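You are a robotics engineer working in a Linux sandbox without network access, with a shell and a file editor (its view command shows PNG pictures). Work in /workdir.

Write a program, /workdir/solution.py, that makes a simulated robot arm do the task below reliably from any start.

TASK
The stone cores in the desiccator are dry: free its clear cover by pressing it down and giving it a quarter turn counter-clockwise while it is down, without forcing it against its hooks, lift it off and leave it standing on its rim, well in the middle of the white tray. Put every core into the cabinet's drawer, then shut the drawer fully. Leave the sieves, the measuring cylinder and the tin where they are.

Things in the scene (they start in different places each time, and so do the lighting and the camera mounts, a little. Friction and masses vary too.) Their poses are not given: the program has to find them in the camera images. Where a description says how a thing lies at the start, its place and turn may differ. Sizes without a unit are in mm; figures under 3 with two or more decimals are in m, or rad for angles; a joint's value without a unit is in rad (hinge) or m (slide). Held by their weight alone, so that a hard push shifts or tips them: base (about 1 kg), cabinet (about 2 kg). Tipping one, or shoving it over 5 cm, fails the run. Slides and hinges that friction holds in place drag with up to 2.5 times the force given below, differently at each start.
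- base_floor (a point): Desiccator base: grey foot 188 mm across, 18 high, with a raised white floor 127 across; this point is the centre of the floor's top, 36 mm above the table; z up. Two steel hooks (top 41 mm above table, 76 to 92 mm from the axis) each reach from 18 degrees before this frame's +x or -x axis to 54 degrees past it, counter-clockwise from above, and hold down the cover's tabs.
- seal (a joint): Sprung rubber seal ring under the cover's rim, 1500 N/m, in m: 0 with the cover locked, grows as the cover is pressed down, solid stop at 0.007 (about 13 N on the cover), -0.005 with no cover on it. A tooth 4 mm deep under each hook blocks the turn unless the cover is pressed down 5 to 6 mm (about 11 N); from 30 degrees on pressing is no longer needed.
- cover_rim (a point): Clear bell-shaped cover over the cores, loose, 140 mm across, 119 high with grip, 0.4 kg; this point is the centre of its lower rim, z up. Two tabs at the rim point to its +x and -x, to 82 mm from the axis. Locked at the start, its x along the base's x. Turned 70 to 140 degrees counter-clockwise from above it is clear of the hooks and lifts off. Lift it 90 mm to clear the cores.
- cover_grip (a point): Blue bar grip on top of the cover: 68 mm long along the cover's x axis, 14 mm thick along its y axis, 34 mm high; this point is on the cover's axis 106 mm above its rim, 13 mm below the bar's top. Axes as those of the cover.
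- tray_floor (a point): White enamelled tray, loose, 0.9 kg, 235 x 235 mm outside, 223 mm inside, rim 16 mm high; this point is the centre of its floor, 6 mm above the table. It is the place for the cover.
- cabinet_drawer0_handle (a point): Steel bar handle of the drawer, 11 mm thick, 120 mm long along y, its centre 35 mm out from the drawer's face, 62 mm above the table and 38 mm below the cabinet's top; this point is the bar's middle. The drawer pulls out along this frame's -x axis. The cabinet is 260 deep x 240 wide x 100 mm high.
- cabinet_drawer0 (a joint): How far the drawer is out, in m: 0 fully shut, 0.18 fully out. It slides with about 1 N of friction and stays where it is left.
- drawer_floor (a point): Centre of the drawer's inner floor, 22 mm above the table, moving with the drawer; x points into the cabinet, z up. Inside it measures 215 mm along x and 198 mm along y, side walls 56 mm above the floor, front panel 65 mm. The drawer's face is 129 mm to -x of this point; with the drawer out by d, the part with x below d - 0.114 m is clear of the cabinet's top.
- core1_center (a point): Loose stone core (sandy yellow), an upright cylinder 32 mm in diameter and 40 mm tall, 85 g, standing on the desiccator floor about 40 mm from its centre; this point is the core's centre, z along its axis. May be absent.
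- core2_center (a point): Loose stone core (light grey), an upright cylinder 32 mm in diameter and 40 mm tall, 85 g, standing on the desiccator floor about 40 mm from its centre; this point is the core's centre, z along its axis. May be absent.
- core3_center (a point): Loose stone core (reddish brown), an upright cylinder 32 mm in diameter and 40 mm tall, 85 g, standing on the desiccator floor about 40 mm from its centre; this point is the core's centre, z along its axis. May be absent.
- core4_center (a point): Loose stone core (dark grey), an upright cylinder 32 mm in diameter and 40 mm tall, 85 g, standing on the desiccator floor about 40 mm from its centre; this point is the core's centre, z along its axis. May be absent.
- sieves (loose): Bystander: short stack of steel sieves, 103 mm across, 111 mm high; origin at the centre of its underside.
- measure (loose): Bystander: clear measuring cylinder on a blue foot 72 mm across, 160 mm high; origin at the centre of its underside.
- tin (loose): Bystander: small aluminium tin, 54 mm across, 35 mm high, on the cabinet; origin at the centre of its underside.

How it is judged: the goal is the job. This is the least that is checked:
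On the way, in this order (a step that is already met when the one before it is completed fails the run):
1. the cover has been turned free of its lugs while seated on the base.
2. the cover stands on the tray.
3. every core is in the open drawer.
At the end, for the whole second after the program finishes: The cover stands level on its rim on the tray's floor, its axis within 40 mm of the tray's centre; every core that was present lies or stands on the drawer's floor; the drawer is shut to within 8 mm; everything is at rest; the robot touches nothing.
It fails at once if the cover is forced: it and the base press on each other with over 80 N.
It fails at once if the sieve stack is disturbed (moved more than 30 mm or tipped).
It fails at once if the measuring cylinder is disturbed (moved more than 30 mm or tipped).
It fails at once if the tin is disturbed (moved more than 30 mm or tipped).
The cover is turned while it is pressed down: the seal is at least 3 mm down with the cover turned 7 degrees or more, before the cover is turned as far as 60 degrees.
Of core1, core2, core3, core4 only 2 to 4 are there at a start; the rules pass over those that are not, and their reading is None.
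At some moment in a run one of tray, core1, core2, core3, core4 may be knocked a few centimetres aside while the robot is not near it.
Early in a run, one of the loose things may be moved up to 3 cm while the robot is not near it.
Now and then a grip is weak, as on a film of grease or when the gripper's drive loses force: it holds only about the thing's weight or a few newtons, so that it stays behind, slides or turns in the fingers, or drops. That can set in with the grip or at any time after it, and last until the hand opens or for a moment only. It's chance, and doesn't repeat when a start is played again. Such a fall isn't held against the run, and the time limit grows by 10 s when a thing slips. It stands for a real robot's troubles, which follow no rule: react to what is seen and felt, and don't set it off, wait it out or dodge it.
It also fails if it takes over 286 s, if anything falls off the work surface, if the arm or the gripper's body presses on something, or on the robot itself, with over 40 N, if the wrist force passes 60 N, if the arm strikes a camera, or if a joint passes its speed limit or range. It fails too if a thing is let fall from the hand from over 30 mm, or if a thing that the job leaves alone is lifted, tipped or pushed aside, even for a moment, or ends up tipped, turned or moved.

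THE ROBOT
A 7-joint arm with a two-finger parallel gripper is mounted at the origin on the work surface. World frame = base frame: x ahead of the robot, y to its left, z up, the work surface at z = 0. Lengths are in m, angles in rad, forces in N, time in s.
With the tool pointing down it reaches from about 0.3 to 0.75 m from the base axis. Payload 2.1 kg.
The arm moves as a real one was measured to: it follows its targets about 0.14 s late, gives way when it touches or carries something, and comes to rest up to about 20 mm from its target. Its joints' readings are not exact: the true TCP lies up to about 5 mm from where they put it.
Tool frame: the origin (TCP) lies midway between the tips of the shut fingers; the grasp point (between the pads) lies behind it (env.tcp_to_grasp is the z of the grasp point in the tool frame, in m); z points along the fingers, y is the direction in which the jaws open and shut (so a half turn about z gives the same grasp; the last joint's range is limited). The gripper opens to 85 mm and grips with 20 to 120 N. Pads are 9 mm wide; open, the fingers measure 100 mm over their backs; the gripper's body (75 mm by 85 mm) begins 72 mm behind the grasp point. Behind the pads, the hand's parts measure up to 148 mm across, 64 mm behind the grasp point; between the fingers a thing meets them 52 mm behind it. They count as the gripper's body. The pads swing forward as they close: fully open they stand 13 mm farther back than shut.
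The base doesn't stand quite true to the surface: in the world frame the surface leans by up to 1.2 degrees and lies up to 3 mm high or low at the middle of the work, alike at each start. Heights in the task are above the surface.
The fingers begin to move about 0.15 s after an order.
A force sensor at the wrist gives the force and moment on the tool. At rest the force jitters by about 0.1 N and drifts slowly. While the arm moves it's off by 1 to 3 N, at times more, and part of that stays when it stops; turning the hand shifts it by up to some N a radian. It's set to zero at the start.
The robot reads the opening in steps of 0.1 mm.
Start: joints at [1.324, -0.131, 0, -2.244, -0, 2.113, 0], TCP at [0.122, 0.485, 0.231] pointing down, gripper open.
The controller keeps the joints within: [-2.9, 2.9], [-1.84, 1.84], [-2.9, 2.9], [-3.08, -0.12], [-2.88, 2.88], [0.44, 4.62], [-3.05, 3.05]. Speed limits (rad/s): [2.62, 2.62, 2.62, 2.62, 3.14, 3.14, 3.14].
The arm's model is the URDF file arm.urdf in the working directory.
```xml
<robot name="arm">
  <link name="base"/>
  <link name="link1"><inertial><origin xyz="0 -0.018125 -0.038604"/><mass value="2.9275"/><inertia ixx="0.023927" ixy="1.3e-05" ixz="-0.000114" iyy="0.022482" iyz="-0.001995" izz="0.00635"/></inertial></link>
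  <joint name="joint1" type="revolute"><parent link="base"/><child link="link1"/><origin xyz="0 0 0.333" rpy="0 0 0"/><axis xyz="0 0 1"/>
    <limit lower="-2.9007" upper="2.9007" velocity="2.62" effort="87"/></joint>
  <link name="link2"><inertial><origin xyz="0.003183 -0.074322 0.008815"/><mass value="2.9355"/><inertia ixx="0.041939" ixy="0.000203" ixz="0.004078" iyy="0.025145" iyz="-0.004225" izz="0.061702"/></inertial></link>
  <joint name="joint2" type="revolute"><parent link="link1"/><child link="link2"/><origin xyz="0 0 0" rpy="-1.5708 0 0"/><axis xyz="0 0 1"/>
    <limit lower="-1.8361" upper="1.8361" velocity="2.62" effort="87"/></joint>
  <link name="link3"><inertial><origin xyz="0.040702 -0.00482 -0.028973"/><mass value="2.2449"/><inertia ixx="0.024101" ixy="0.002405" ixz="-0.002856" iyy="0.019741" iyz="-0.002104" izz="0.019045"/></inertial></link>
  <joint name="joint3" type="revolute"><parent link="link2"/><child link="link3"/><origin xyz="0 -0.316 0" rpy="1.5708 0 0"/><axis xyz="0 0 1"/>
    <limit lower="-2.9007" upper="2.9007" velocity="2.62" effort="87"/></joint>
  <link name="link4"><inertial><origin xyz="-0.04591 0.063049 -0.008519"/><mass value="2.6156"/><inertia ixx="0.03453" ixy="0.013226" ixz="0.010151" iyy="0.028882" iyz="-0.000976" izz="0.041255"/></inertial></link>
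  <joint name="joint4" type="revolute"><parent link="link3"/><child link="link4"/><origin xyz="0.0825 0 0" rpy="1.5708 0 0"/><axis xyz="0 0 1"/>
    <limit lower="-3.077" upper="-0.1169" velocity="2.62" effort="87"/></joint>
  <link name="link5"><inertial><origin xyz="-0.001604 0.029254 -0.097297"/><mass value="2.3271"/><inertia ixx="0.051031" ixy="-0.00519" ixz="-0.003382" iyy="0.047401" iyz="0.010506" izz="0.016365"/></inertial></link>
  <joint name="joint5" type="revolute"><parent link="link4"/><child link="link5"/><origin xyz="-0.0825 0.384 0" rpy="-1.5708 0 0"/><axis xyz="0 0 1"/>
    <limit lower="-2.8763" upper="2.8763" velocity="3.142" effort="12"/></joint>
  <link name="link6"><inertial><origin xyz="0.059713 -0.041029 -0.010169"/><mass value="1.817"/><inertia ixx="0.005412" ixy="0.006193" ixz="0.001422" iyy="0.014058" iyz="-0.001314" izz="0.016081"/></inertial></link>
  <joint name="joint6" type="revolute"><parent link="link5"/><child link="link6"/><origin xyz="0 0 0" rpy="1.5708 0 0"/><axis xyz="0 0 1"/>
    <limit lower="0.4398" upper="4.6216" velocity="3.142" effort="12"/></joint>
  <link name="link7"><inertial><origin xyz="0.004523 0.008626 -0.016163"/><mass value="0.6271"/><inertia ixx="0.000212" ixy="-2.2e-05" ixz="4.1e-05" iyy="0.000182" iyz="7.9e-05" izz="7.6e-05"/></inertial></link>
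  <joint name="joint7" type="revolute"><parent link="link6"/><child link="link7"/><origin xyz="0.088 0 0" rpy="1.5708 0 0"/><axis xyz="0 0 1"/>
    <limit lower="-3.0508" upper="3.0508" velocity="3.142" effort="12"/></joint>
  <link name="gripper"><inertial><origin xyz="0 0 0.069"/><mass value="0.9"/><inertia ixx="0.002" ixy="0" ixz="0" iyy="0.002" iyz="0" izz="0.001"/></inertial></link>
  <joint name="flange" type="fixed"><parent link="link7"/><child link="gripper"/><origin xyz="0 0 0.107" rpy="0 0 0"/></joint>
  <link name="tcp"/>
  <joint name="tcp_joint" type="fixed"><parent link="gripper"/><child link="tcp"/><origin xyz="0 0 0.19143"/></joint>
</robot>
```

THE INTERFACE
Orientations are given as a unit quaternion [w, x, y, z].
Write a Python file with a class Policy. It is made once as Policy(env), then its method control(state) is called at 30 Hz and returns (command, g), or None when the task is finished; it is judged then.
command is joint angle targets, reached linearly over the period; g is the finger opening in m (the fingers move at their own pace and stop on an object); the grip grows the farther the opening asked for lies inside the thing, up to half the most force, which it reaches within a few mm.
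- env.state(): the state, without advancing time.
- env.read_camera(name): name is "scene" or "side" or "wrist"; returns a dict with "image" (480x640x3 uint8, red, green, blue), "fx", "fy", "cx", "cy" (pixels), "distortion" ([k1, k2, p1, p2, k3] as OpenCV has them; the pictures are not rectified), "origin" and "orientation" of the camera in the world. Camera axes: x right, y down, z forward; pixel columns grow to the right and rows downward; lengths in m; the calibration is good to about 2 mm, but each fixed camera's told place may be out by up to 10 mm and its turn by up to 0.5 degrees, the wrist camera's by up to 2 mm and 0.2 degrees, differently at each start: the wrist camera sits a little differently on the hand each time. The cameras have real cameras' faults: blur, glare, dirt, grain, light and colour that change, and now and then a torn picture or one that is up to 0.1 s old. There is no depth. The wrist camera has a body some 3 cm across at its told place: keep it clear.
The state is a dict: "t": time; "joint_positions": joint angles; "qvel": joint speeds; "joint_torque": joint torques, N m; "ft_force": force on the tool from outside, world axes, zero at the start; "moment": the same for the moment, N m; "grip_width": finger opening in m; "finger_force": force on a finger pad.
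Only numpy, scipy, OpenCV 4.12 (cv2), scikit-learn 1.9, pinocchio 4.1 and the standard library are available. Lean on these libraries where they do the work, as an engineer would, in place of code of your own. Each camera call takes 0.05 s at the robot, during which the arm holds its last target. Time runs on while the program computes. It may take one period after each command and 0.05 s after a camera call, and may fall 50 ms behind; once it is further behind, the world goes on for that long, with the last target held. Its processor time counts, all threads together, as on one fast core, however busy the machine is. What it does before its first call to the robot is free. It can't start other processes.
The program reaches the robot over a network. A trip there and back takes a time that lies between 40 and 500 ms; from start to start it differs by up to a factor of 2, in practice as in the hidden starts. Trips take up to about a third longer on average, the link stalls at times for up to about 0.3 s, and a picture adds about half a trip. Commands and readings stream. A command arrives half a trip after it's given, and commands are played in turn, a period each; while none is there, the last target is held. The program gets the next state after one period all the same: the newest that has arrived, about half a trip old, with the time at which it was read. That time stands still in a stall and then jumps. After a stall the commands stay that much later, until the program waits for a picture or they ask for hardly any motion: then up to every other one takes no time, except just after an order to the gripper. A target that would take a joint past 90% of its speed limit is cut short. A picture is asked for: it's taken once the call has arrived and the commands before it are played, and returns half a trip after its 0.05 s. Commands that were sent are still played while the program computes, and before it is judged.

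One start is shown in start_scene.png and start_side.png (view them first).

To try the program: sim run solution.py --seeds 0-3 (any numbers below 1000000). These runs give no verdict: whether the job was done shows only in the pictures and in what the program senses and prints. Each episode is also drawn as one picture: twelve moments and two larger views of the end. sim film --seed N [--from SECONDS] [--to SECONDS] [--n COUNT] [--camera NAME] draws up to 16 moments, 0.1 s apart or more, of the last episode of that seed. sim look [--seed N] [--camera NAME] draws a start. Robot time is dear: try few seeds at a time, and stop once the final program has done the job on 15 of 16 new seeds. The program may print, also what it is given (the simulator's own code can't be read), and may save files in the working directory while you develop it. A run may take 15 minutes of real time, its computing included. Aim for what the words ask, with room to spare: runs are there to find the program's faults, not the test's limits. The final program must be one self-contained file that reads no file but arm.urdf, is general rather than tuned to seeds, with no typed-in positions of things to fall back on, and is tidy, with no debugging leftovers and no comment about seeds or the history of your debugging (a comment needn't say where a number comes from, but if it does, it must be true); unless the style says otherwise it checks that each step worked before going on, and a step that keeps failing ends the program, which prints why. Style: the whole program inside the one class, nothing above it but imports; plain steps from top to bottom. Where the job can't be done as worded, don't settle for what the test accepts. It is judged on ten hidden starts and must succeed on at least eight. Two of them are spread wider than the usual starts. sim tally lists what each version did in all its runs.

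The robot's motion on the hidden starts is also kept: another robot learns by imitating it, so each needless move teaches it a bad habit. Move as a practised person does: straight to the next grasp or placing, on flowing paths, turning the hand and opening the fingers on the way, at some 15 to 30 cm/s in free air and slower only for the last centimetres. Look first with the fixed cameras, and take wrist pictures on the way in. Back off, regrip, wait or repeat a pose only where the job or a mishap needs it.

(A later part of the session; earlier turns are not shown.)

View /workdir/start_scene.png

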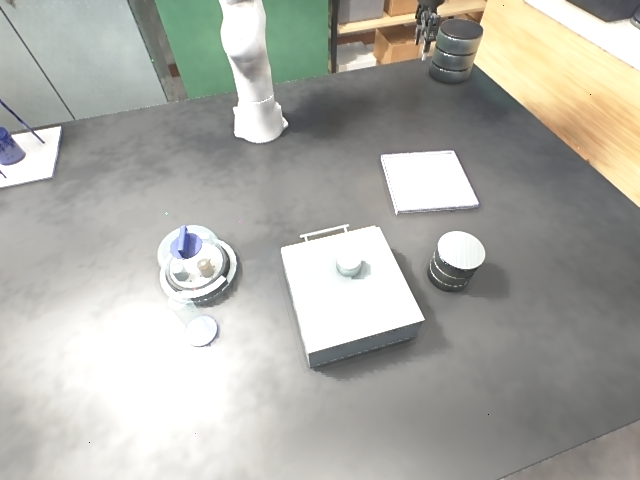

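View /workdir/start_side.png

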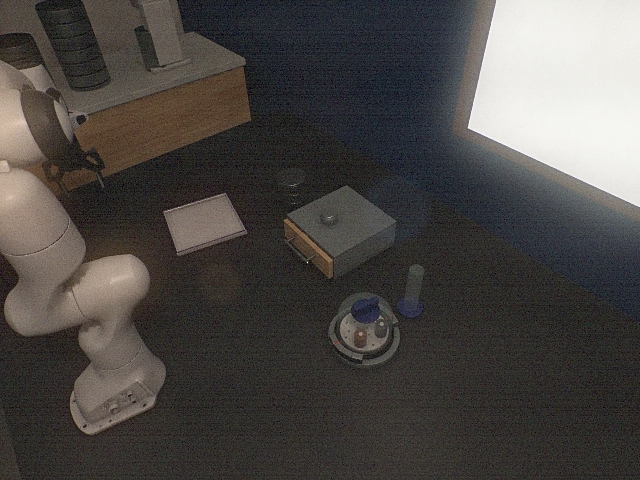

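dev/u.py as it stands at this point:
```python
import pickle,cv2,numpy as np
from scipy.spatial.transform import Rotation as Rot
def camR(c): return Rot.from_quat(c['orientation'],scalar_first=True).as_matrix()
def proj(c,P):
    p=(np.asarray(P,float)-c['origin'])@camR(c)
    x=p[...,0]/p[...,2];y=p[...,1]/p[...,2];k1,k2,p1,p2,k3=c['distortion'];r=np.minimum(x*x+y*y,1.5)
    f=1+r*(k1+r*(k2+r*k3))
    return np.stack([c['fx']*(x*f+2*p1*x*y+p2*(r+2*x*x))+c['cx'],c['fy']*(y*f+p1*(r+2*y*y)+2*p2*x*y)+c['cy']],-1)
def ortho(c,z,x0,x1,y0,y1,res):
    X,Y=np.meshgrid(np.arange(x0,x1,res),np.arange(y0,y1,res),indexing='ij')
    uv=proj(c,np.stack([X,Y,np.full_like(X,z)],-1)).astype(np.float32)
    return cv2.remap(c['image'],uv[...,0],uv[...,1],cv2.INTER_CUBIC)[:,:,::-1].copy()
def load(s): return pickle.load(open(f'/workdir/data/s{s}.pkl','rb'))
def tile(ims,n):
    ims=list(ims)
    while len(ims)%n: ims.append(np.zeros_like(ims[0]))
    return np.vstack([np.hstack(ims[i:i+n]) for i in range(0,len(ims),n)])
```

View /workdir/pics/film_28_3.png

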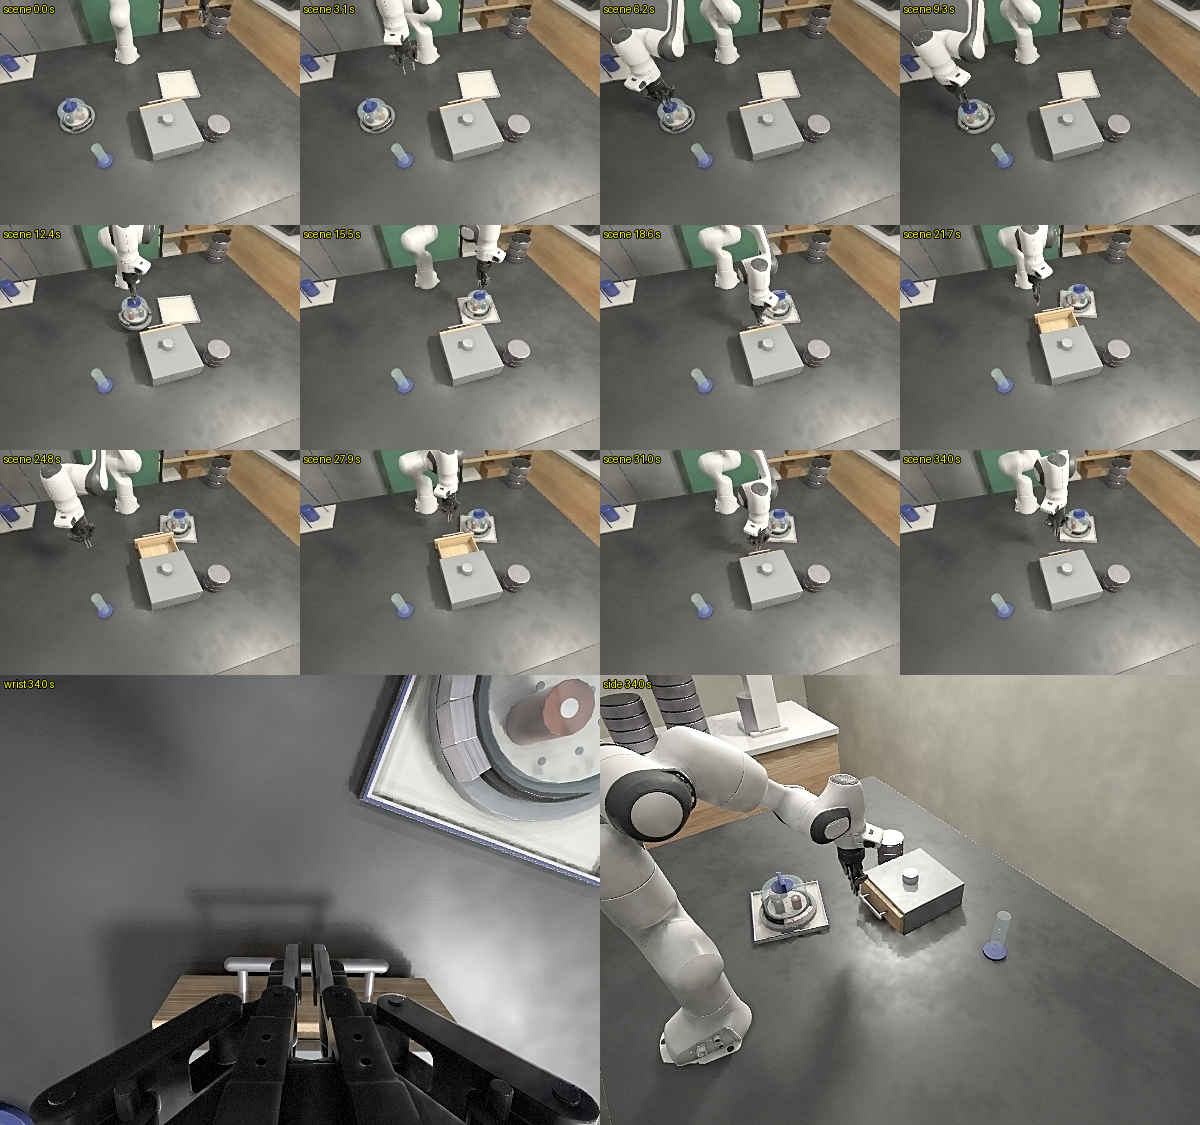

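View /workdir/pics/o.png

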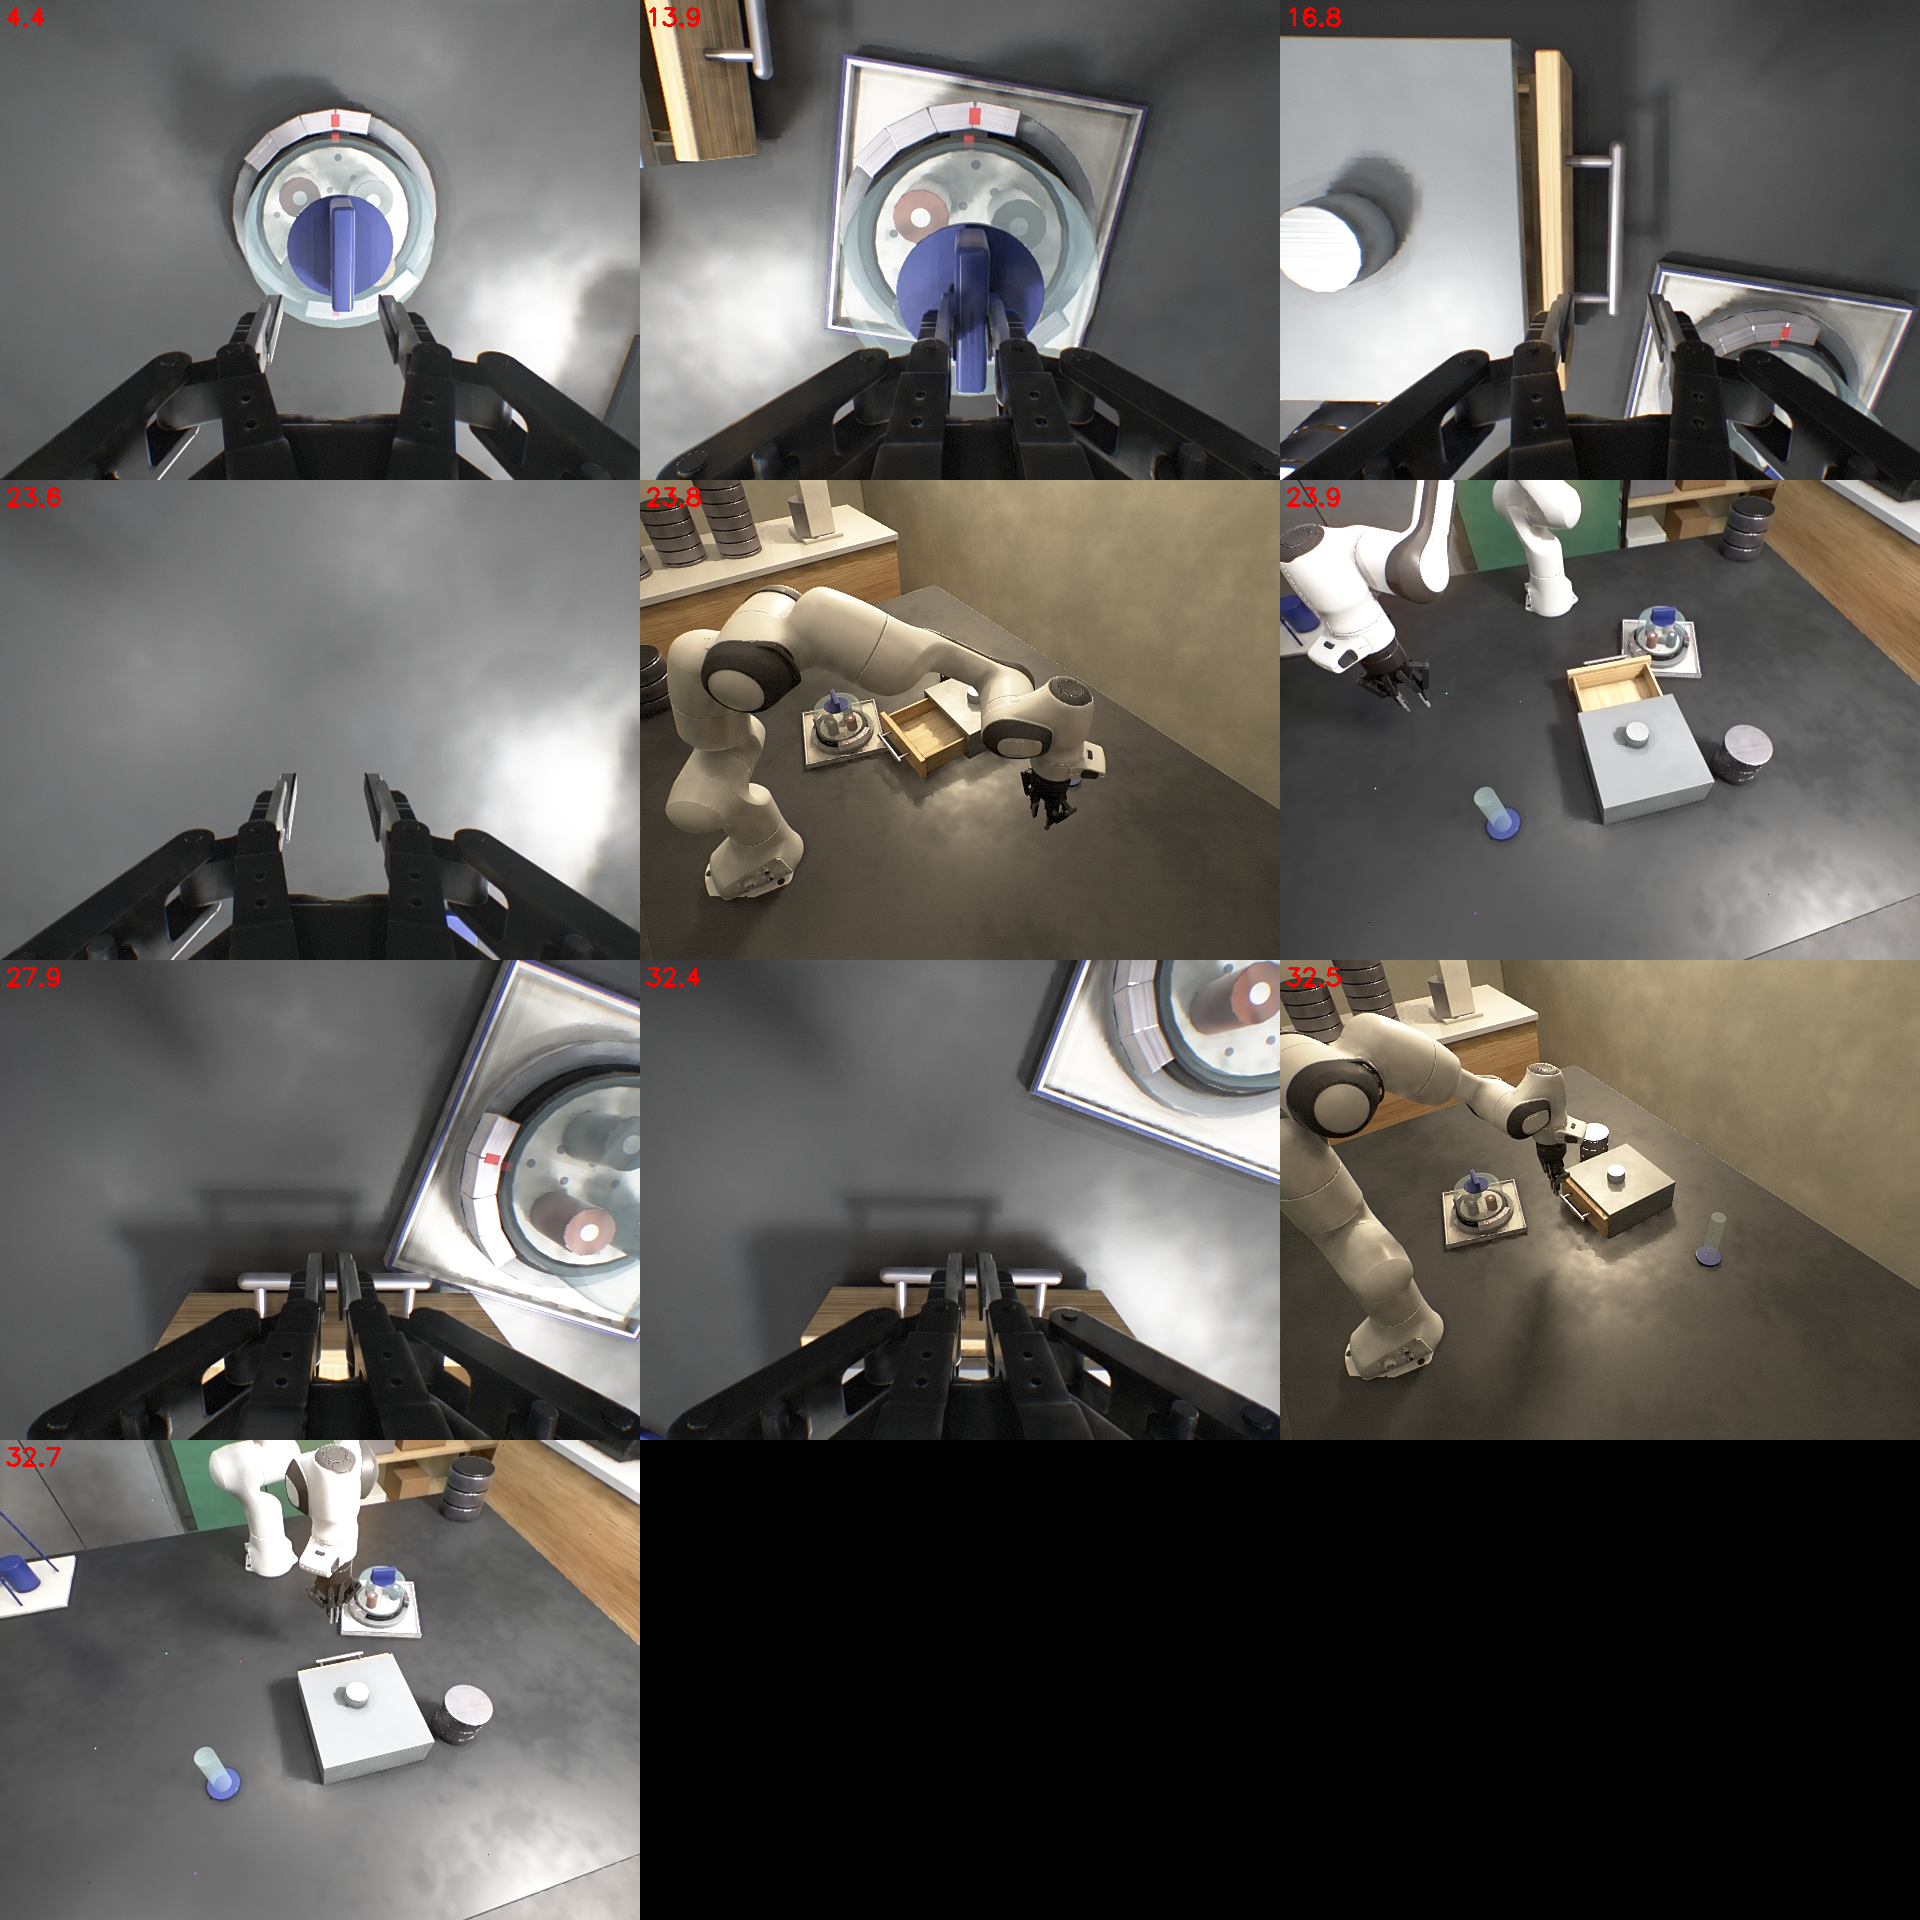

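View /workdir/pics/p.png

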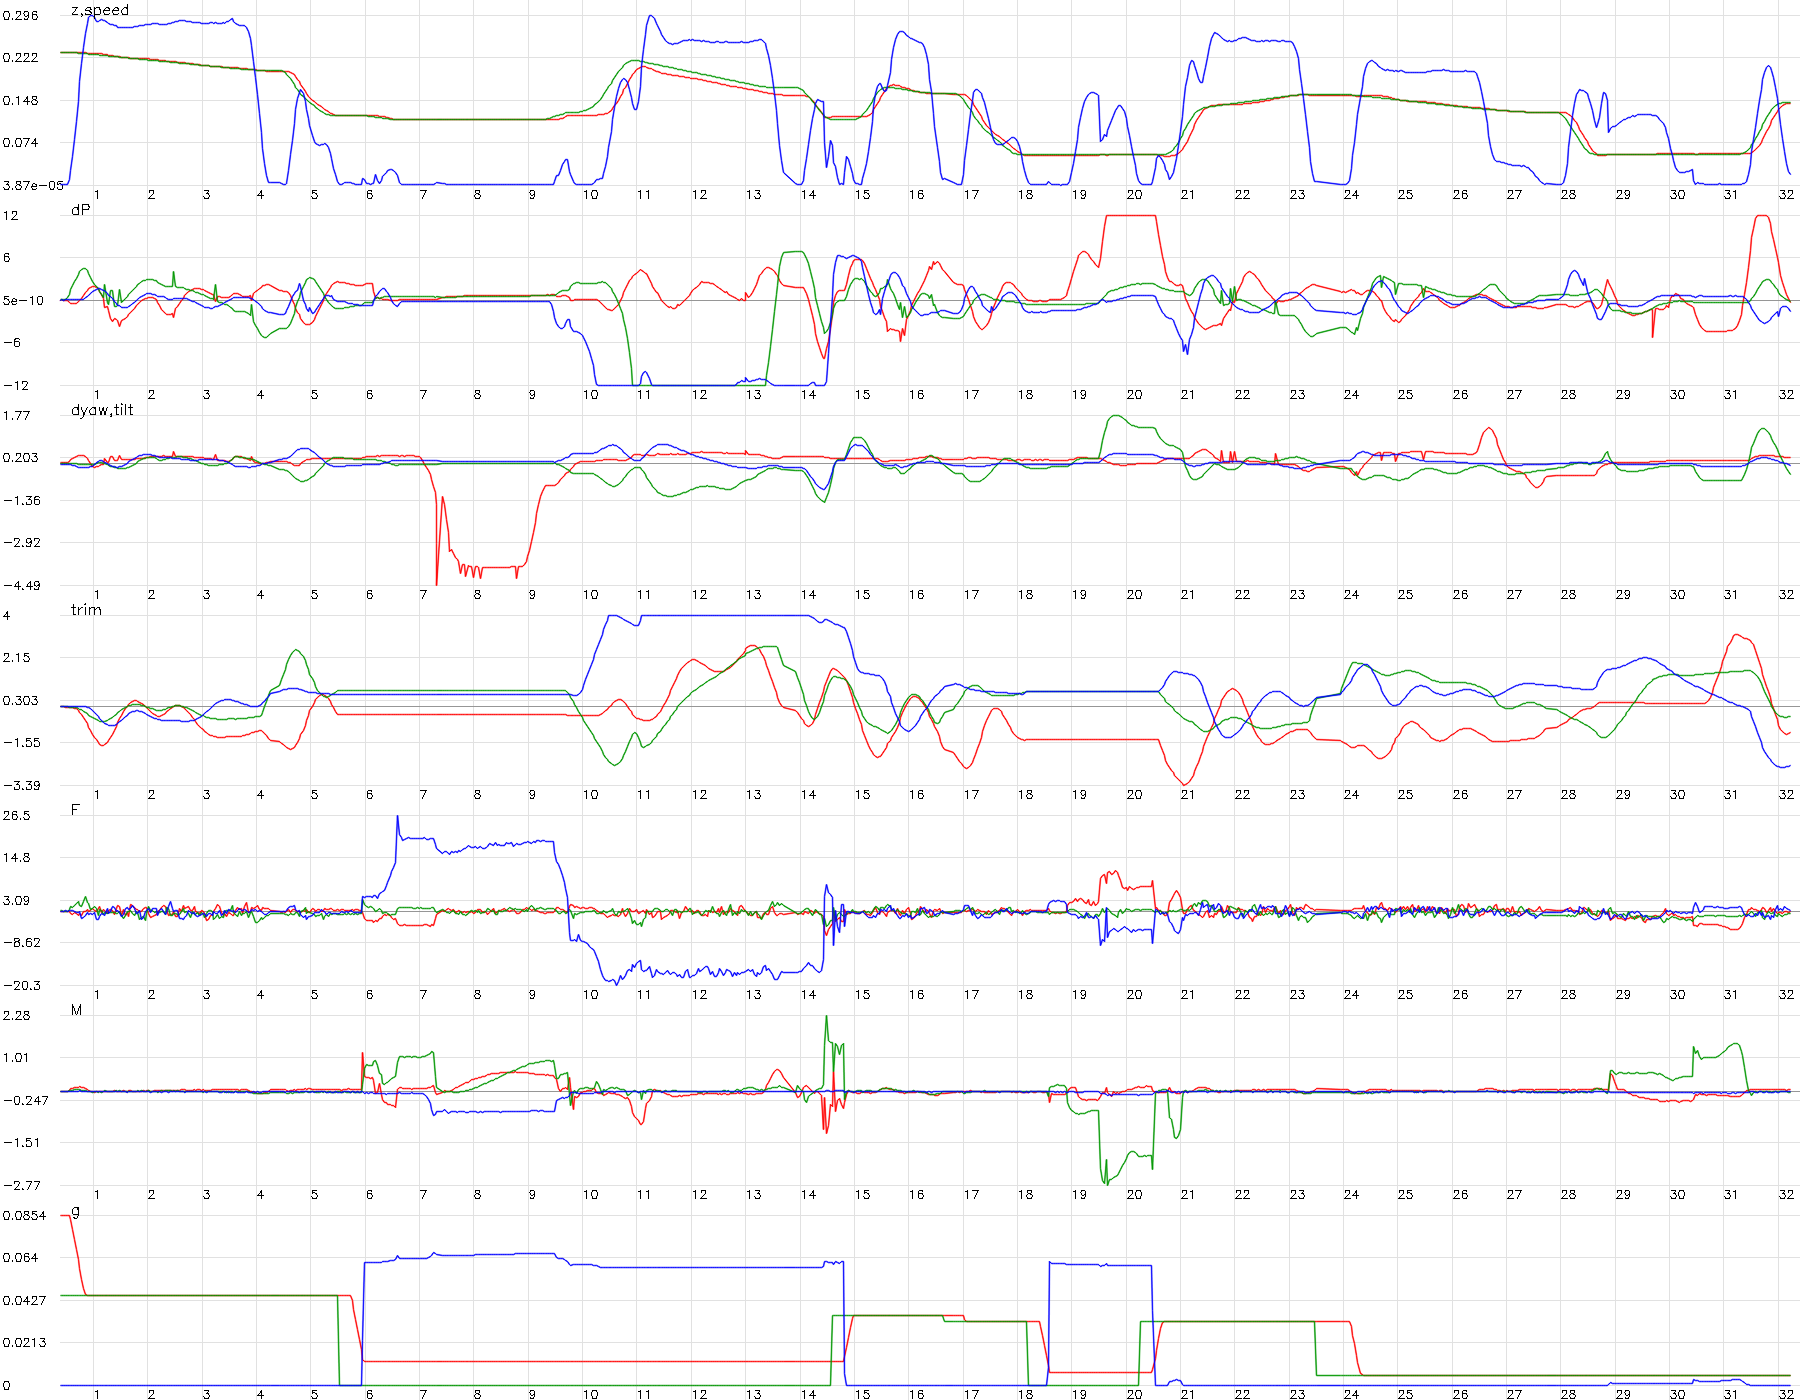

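```bash
cd /workdir; cat > dev/tab.py <<'E'
from u import *; import sys
import pinocchio as pin
np.set_printoptions(precision=2,suppress=True,linewidth=200,floatmode='fixed',sign=' ')
m=pin.buildModelFromUrdf('arm.urdf');D=m.createData()
def fk(q): pin.framesForwardKinematics(m,D,q);return D.oMf[m.getFrameId('tcp')].copy()
log,pics=pickle.load(open(f'data/run_{sys.argv[1]}.pkl','rb'))
for l in log[::int(sys.argv[4]) if len(sys.argv)>4 else 1]:
    s=l[0]
    if float(sys.argv[2])<s['t']<float(sys.argv[3]):
        T=fk(s['joint_positions']);print('%.2f'%s['t'],(T.translation*1000),'%.1f'%np.degrees(np.arctan2(T.rotation[1,0],T.rotation[0,0])),np.degrees(T.rotation[:2,2]),s['ft_force'],s['moment'],'%.1f %.0f'%(s['grip_width']*1000,s['finger_force']),'%.1f'%l[5][2])
E
python dev/tab.py 3 5.7 10.2 2; python dev/tab.py 3 18.3 21 3; sim film --seed 3 --from 6 --to 9 --n 8 --camera wrist
```

```text
5.76 [ 463.33 -375.39  120.73] 6.2 [ 0.15 -0.09] [ 0.40 -0.71 -0.05] [ 0.08 -0.01  0.00] 42.6 0 0.0
5.83 [ 463.24 -375.33  120.63] 6.2 [ 0.14 -0.08] [ 0.48 -0.75 -0.28] [ 0.07 -0.02 -0.02] 32.8 0 0.0
5.89 [ 463.19 -375.30  120.58] 6.2 [ 0.13 -0.08] [ 0.26 -0.64 -0.28] [ 0.08 -0.02 -0.01] 22.8 0 0.0
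5.96 [ 463.19 -375.14  120.50] 6.2 [ 0.12 -0.07] [-0.29  3.10  3.98] [ 1.17  0.22 -0.00] 13.0 22 0.0
6.03 [ 463.45 -374.81  120.50] 6.2 [ 0.13 -0.06] [-2.54  1.30  4.18] [ 0.41  0.80 -0.04] 11.7 62 0.0
6.09 [ 463.46 -374.81  120.51] 6.2 [ 0.13 -0.06] [-2.51  1.33  4.10] [ 0.39  0.79 -0.04] 11.7 62 -2.3
6.16 [ 463.51 -374.74  120.47] 6.2 [ 0.13 -0.06] [-3.19  0.85  4.26] [ 0.34  0.88 -0.06] 11.7 62 -4.5
6.22 [ 463.82 -374.52  120.14] 6.3 [ 0.11 -0.05] [-2.86  0.20  3.61] [-0.04  0.78 -0.05] 11.7 62 -6.8
6.29 [ 463.68 -374.50  119.92] 6.3 [ 0.09 -0.04] [-1.90  0.21  5.16] [-0.07  0.50 -0.06] 11.7 62 -9.1
6.35 [ 463.51 -374.39  119.13] 6.3 [ 0.04  0.00] [-1.01 -0.23  5.79] [-0.32  0.22 -0.05] 11.7 62 -11.3
6.42 [ 463.49 -374.35  117.64] 6.3 [ 0.00  0.03] [-1.03 -0.60  8.00] [-0.37  0.29 -0.05] 11.7 62 -13.6
6.49 [ 463.45 -374.32  115.60] 6.3 [-0.05  0.08] [-1.73 -1.02 11.03] [-0.42  0.40 -0.04] 11.7 63 -15.9
6.56 [ 463.39 -374.29  113.91] 6.3 [-0.08  0.10] [-2.02 -0.86 13.55] [-0.46  0.45 -0.05] 11.7 63 -17.0
6.62 [ 463.50 -374.40  113.32] 6.3 [-0.06  0.09] [-3.83  1.16 21.06] [ 0.12  1.04 -0.04] 11.7 64 -17.0
6.69 [ 463.51 -374.38  113.33] 6.3 [-0.06  0.09] [-3.97  1.00 19.45] [ 0.08  1.04 -0.05] 11.7 64 -17.0
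6.76 [ 463.50 -374.39  113.33] 6.3 [-0.06  0.09] [-3.81  1.04 20.09] [ 0.09  1.04 -0.05] 11.7 64 -17.0
6.83 [ 463.51 -374.39  113.33] 6.3 [-0.06  0.09] [-3.94  0.90 20.10] [ 0.10  1.03 -0.05] 11.7 64 -17.0
6.89 [ 463.51 -374.39  113.34] 6.3 [-0.06  0.09] [-3.82  0.80 20.15] [ 0.08  1.03 -0.05] 11.7 64 -17.0
6.96 [ 463.50 -374.38  113.31] 6.3 [-0.06  0.09] [-3.92  0.96 20.18] [ 0.09  1.03 -0.04] 11.7 64 -17.0
7.03 [ 463.49 -374.38  113.30] 6.3 [-0.07  0.09] [-4.02  0.91 20.03] [ 0.09  1.02 -0.05] 11.7 64 -17.0
7.09 [ 463.52 -374.39  113.33] 6.3 [-0.06  0.09] [-3.64  0.86 20.19] [ 0.10  1.05 -0.08] 11.7 64 -17.0
7.16 [ 463.52 -374.37  113.33] 6.9 [-0.06  0.09] [-4.02  0.68 19.89] [ 0.12  1.09 -0.23] 11.7 64 -17.0
7.22 [ 463.50 -374.38  113.31] 8.0 [-0.07  0.09] [-3.58  1.06 20.14] [ 0.14  1.18 -0.54] 11.7 65 -17.0
7.29 [ 463.49 -374.41  113.33] 9.7 [-0.06  0.09] [-1.98 -0.16 18.31] [-0.03  0.44 -0.68] 11.7 66 -17.0
7.32 [ 463.57 -374.39  113.34] 10.6 [-0.06  0.08] [-0.96 -0.24 17.24] [-0.08  0.12 -0.59] 11.7 65 -17.0
7.42 [ 463.84 -374.45  113.36] 15.4 [-0.02  0.05] [  0.15   0.53  16.01] [-0.03  0.00 -0.58] 11.7 65 -17.0
7.49 [ 463.92 -374.49  113.35] 17.8 [-0.01  0.05] [ 0.51 -0.36 16.49] [-0.00  0.01 -0.58] 11.7 65 -17.0
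7.55 [ 463.97 -374.45  113.36] 19.9 [-0.01  0.04] [ 0.46 -0.55 15.74] [ 0.00 -0.01 -0.61] 11.7 65 -17.0
7.62 [ 464.01 -374.42  113.36] 23.1 [-0.00  0.04] [  0.53   0.14  16.31] [ 0.07 -0.03 -0.60] 11.7 65 -17.0
7.69 [ 464.03 -374.40  113.35] 26.2 [-0.00  0.04] [-0.15 -0.57 16.27] [ 0.14 -0.02 -0.61] 11.7 65 -17.0
7.75 [ 464.05 -374.38  113.36] 28.9 [-0.00  0.04] [-0.19 -0.06 16.50] [ 0.19 -0.00 -0.58] 11.7 65 -17.0
7.83 [ 464.05 -374.38  113.35] 32.5 [-0.00  0.04] [-0.10 -1.02 17.16] [ 0.25  0.01 -0.60] 11.7 65 -17.0
7.89 [ 464.06 -374.36  113.35] 35.8 [-0.00  0.04] [-0.07 -0.60 18.11] [ 0.28  0.05 -0.61] 11.7 65 -17.0
7.96 [ 464.06 -374.35  113.35] 39.0 [-0.01  0.04] [-0.17  0.08 17.56] [ 0.35  0.07 -0.59] 11.7 65 -17.0
8.03 [ 464.07 -374.35  113.35] 42.3 [-0.00  0.04] [-0.48  0.11 17.93] [ 0.38  0.12 -0.59] 11.7 65 -17.0
8.09 [ 464.06 -374.35  113.35] 45.5 [-0.01  0.04] [  0.49   0.31  17.62] [ 0.41  0.17 -0.60] 11.7 65 -17.0
8.16 [ 464.07 -374.33  113.35] 48.8 [-0.00  0.04] [-0.22 -0.25 17.33] [ 0.45  0.20 -0.61] 11.7 65 -17.0
8.22 [ 464.08 -374.33  113.35] 52.1 [-0.00  0.04] [-0.31  0.30 17.65] [ 0.49  0.25 -0.60] 11.7 65 -17.0
8.29 [ 464.06 -374.35  113.35] 55.3 [-0.00  0.04] [-0.42  0.54 18.66] [ 0.52  0.30 -0.60] 11.7 66 -17.0
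8.36 [ 464.08 -374.33  113.35] 58.6 [-0.00  0.04] [  0.63   0.12  18.18] [ 0.53  0.34 -0.60] 11.7 66 -17.0
8.43 [ 464.07 -374.35  113.35] 61.9 [-0.00  0.04] [-0.02 -0.80 18.23] [ 0.54  0.40 -0.60] 11.7 66 -17.0
8.49 [ 464.05 -374.36  113.34] 65.2 [-0.01  0.04] [ 0.27 -0.19 18.03] [ 0.56  0.46 -0.60] 11.7 66 -17.0
8.56 [ 464.07 -374.34  113.36] 68.4 [-0.00  0.04] [  0.86   0.18  18.12] [ 0.57  0.51 -0.58] 11.7 66 -17.0
8.62 [ 464.08 -374.34  113.36] 71.7 [-0.00  0.04] [  0.10   0.35  18.71] [ 0.57  0.56 -0.58] 11.7 66 -17.0
8.69 [ 464.08 -374.32  113.34] 75.0 [-0.01  0.04] [  0.15   0.68  18.86] [ 0.58  0.61 -0.60] 11.7 66 -17.0
8.76 [ 464.08 -374.35  113.37] 78.3 [-0.00  0.04] [-0.11  0.66 18.52] [ 0.59  0.64 -0.59] 11.7 66 -17.0
8.82 [ 464.08 -374.33  113.35] 81.5 [-0.01  0.04] [-0.74  0.59 18.44] [ 0.57  0.68 -0.59] 11.7 66 -17.0
8.89 [ 464.10 -374.31  113.35] 84.8 [-0.00  0.04] [  0.34   0.20  18.67] [ 0.58  0.73 -0.59] 11.7 66 -17.0
8.96 [ 464.11 -374.29  113.35] 88.1 [-0.01  0.04] [  1.02   0.43  18.84] [ 0.56  0.78 -0.59] 11.7 66 -17.0
9.03 [ 464.13 -374.27  113.35] 91.2 [-0.01  0.04] [  0.87   1.00  18.98] [ 0.55  0.83 -0.58] 11.7 66 -17.0
9.09 [ 464.15 -374.24  113.35] 93.9 [-0.01  0.04] [  0.36   1.02  19.23] [ 0.53  0.84 -0.56] 11.7 66 -17.0
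9.16 [ 464.16 -374.22  113.34] 96.1 [-0.01  0.04] [  0.07   0.66  19.37] [ 0.52  0.86 -0.56] 11.7 66 -17.0
9.22 [ 464.16 -374.21  113.34] 97.4 [-0.01  0.04] [-0.27  0.90 19.16] [ 0.52  0.89 -0.56] 11.7 66 -17.0
9.29 [ 464.18 -374.20  113.35] 98.1 [-0.00  0.04] [-0.50  0.61 19.43] [ 0.50  0.90 -0.57] 11.7 66 -17.0
9.36 [ 464.20 -374.19  113.35] 98.2 [-0.00  0.04] [-0.37  0.71 19.23] [ 0.50  0.92 -0.59] 11.7 66 -13.5
9.43 [ 464.19 -374.19  113.34] 98.2 [-0.00  0.04] [-0.47  0.77 19.22] [ 0.49  0.91 -0.58] 11.7 66 -10.0
9.49 [ 464.23 -374.25  113.51] 98.2 [ 0.01  0.03] [  0.01   0.37  16.26] [ 0.43  0.77 -0.57] 11.7 66 -6.5
9.56 [ 463.94 -373.75  114.22] 98.3 [-0.07  0.09] [ 1.12 -0.73 12.92] [ 0.08  0.40 -0.22] 11.7 64 -3.0
9.62 [ 464.06 -373.54  115.95] 98.5 [-0.12  0.13] [ 0.37 -0.19  9.97] [ 0.09  0.52 -0.19] 11.7 63 0.5
9.69 [ 464.05 -373.50  118.74] 98.6 [-0.19  0.19] [-0.08 -0.61  6.32] [ 0.11  0.54 -0.17] 11.7 63 4.0
9.76 [ 463.80 -373.32  121.32] 98.7 [-0.27  0.25] [ 1.20  0.39 -5.86] [ 0.41 -0.07 -0.11] 11.7 61 4.0
9.82 [ 463.45 -372.46  121.06] 98.9 [-0.39  0.35] [ 1.54 -1.91 -7.97] [-0.53 -0.00 -0.02] 11.7 60 4.0
9.89 [ 463.50 -372.41  121.10] 99.0 [-0.39  0.35] [ 1.32 -0.82 -8.46] [-0.16 -0.05 -0.03] 11.7 60 4.0
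9.96 [ 463.54 -372.45  121.12] 99.0 [-0.39  0.35] [ 0.89 -0.29 -8.07] [-0.01  0.08 -0.06] 11.7 60 4.0
10.03 [ 463.54 -372.46  121.12] 99.1 [-0.39  0.35] [ 0.95 -0.22 -8.25] [-0.01  0.08 -0.06] 11.7 60 4.0
10.09 [ 463.58 -372.47  121.16] 99.1 [-0.38  0.35] [ 0.87 -0.01 -9.01] [ 0.04  0.12 -0.06] 11.7 60 4.0
10.16 [ 463.58 -372.48  121.25] 99.1 [-0.39  0.35] [  0.96   0.05 -10.22] [ 0.05  0.10 -0.05] 11.7 60 4.0
18.33 [ 507.32   78.53   50.82] 89.7 [-0.18 -0.07] [ 0.23 -0.17 -0.02] [-0.01  0.00  0.01] 32.0 0 0.0
18.43 [ 507.33   78.54   50.83] 89.7 [-0.18 -0.07] [ 0.30 -0.33 -0.07] [-0.01 -0.00  0.00] 29.6 0 0.0
18.53 [ 507.31   78.54   50.81] 89.7 [-0.19 -0.07] [ 0.29 -0.35 -0.20] [-0.01  0.01  0.00] 14.9 0 0.0
18.63 [ 507.54   78.53   51.01] 89.7 [-0.14 -0.06] [-0.29 -0.42  2.72] [-0.07  0.16 -0.01] 6.3 61 0.0
18.73 [ 507.54   78.53   51.01] 89.7 [-0.14 -0.06] [-0.39 -0.32  2.86] [-0.09  0.20 -0.00] 6.3 61 0.0
18.82 [ 507.55   78.52   51.02] 89.7 [-0.14 -0.06] [-0.46 -0.39  2.74] [-0.10  0.19 -0.01] 6.3 61 0.0
18.93 [ 507.49   78.52   51.04] 89.7 [-0.14 -0.06] [ 1.57 -0.01 -0.31] [ 0.01 -0.31 -0.01] 6.3 60 0.0
19.03 [ 505.96   78.55   51.08] 89.7 [ 0.04 -0.03] [ 2.65  0.51 -0.87] [ 0.14 -0.60 -0.00] 6.3 60 0.0
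19.13 [ 499.06   78.65   51.16] 89.8 [ 0.14 -0.00] [ 3.21 -0.48 -2.04] [-0.14 -0.66 -0.03] 6.3 60 0.0
19.23 [ 486.64   78.81   51.39] 89.7 [ 0.17  0.00] [ 2.52 -1.91 -1.40] [-0.24 -0.63 -0.01] 6.3 60 0.0
19.33 [ 471.12   78.98   51.64] 89.7 [ 0.16  0.01] [ 1.94 -1.26 -1.70] [-0.24 -0.58  0.00] 6.3 60 0.0
19.43 [ 455.08   79.15   51.93] 89.7 [ 0.16  0.01] [ 1.46 -0.94 -1.24] [-0.24 -0.56  0.01] 6.3 60 0.0
19.53 [ 440.87   79.60   52.40] 89.7 [ 0.42  0.07] [ 9.05 -0.61 -9.32] [-0.16 -2.28 -0.04] 6.3 60 0.0
19.63 [ 432.47   80.58   52.12] 89.6 [ 1.34  0.24] [ 7.67  0.36  1.13] [ 0.13 -2.00 -0.08] 6.3 61 0.0
19.73 [ 422.57   81.26   52.32] 89.5 [ 1.72  0.33] [10.06 -0.70 -5.21] [-0.15 -2.61 -0.10] 6.3 60 0.0
19.83 [ 410.10   81.60   52.53] 89.5 [ 1.76  0.35] [10.77 -1.61 -5.58] [-0.03 -2.48 -0.10] 6.3 60 0.0
19.93 [ 396.45   81.99   52.78] 89.5 [ 1.67  0.35] [ 6.50 -0.57 -4.64] [-0.00 -2.19 -0.09] 6.3 60 0.0
20.03 [ 384.43   82.32   53.02] 89.5 [ 1.50  0.33] [ 5.79  0.55 -4.74] [ 0.07 -1.88 -0.09] 6.3 60 0.0
20.13 [ 376.79   82.50   53.15] 89.5 [ 1.37  0.31] [ 6.11  0.19 -5.17] [ 0.10 -1.76 -0.08] 6.3 60 0.0
20.23 [ 374.07   82.58   53.19] 89.5 [ 1.32  0.30] [ 6.46  0.60 -5.14] [ 0.14 -1.92 -0.10] 6.3 60 0.0
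20.33 [ 373.95   82.58   53.19] 89.5 [ 1.32  0.30] [ 6.79  0.49 -5.05] [ 0.13 -1.89 -0.08] 6.3 60 0.0
20.43 [ 373.97   82.57   53.20] 89.5 [ 1.32  0.30] [ 6.83  0.47 -5.02] [ 0.14 -1.91 -0.08] 6.3 60 0.0
20.53 [ 373.42   82.49   52.95] 89.5 [ 1.27  0.29] [ 0.83 -0.27  0.39] [-0.01 -0.06 -0.00] 13.5 0 0.0
20.63 [ 369.09   82.10   51.32] 89.6 [ 0.92  0.21] [ 0.08  0.12 -0.85] [-0.03  0.05 -0.01] 28.5 0 0.0
20.73 [ 365.39   81.81   50.21] 89.7 [ 0.70  0.17] [-1.09 -0.24 -0.48] [-0.01  0.05  0.01] 32.0 0 0.0
20.83 [ 364.02   81.67   50.57] 89.7 [ 0.66  0.16] [ 3.31 -0.16 -3.42] [ 0.00 -0.83 -0.01] 32.0 2 0.0
20.93 [ 363.51   81.55   53.28] 89.7 [ 0.58  0.14] [ 5.79 -0.00 -5.79] [-0.05 -1.39 -0.02] 32.0 3 0.0
picture: /workdir/pics/part_0_3.png
```

View /workdir/pics/part_0_3.png

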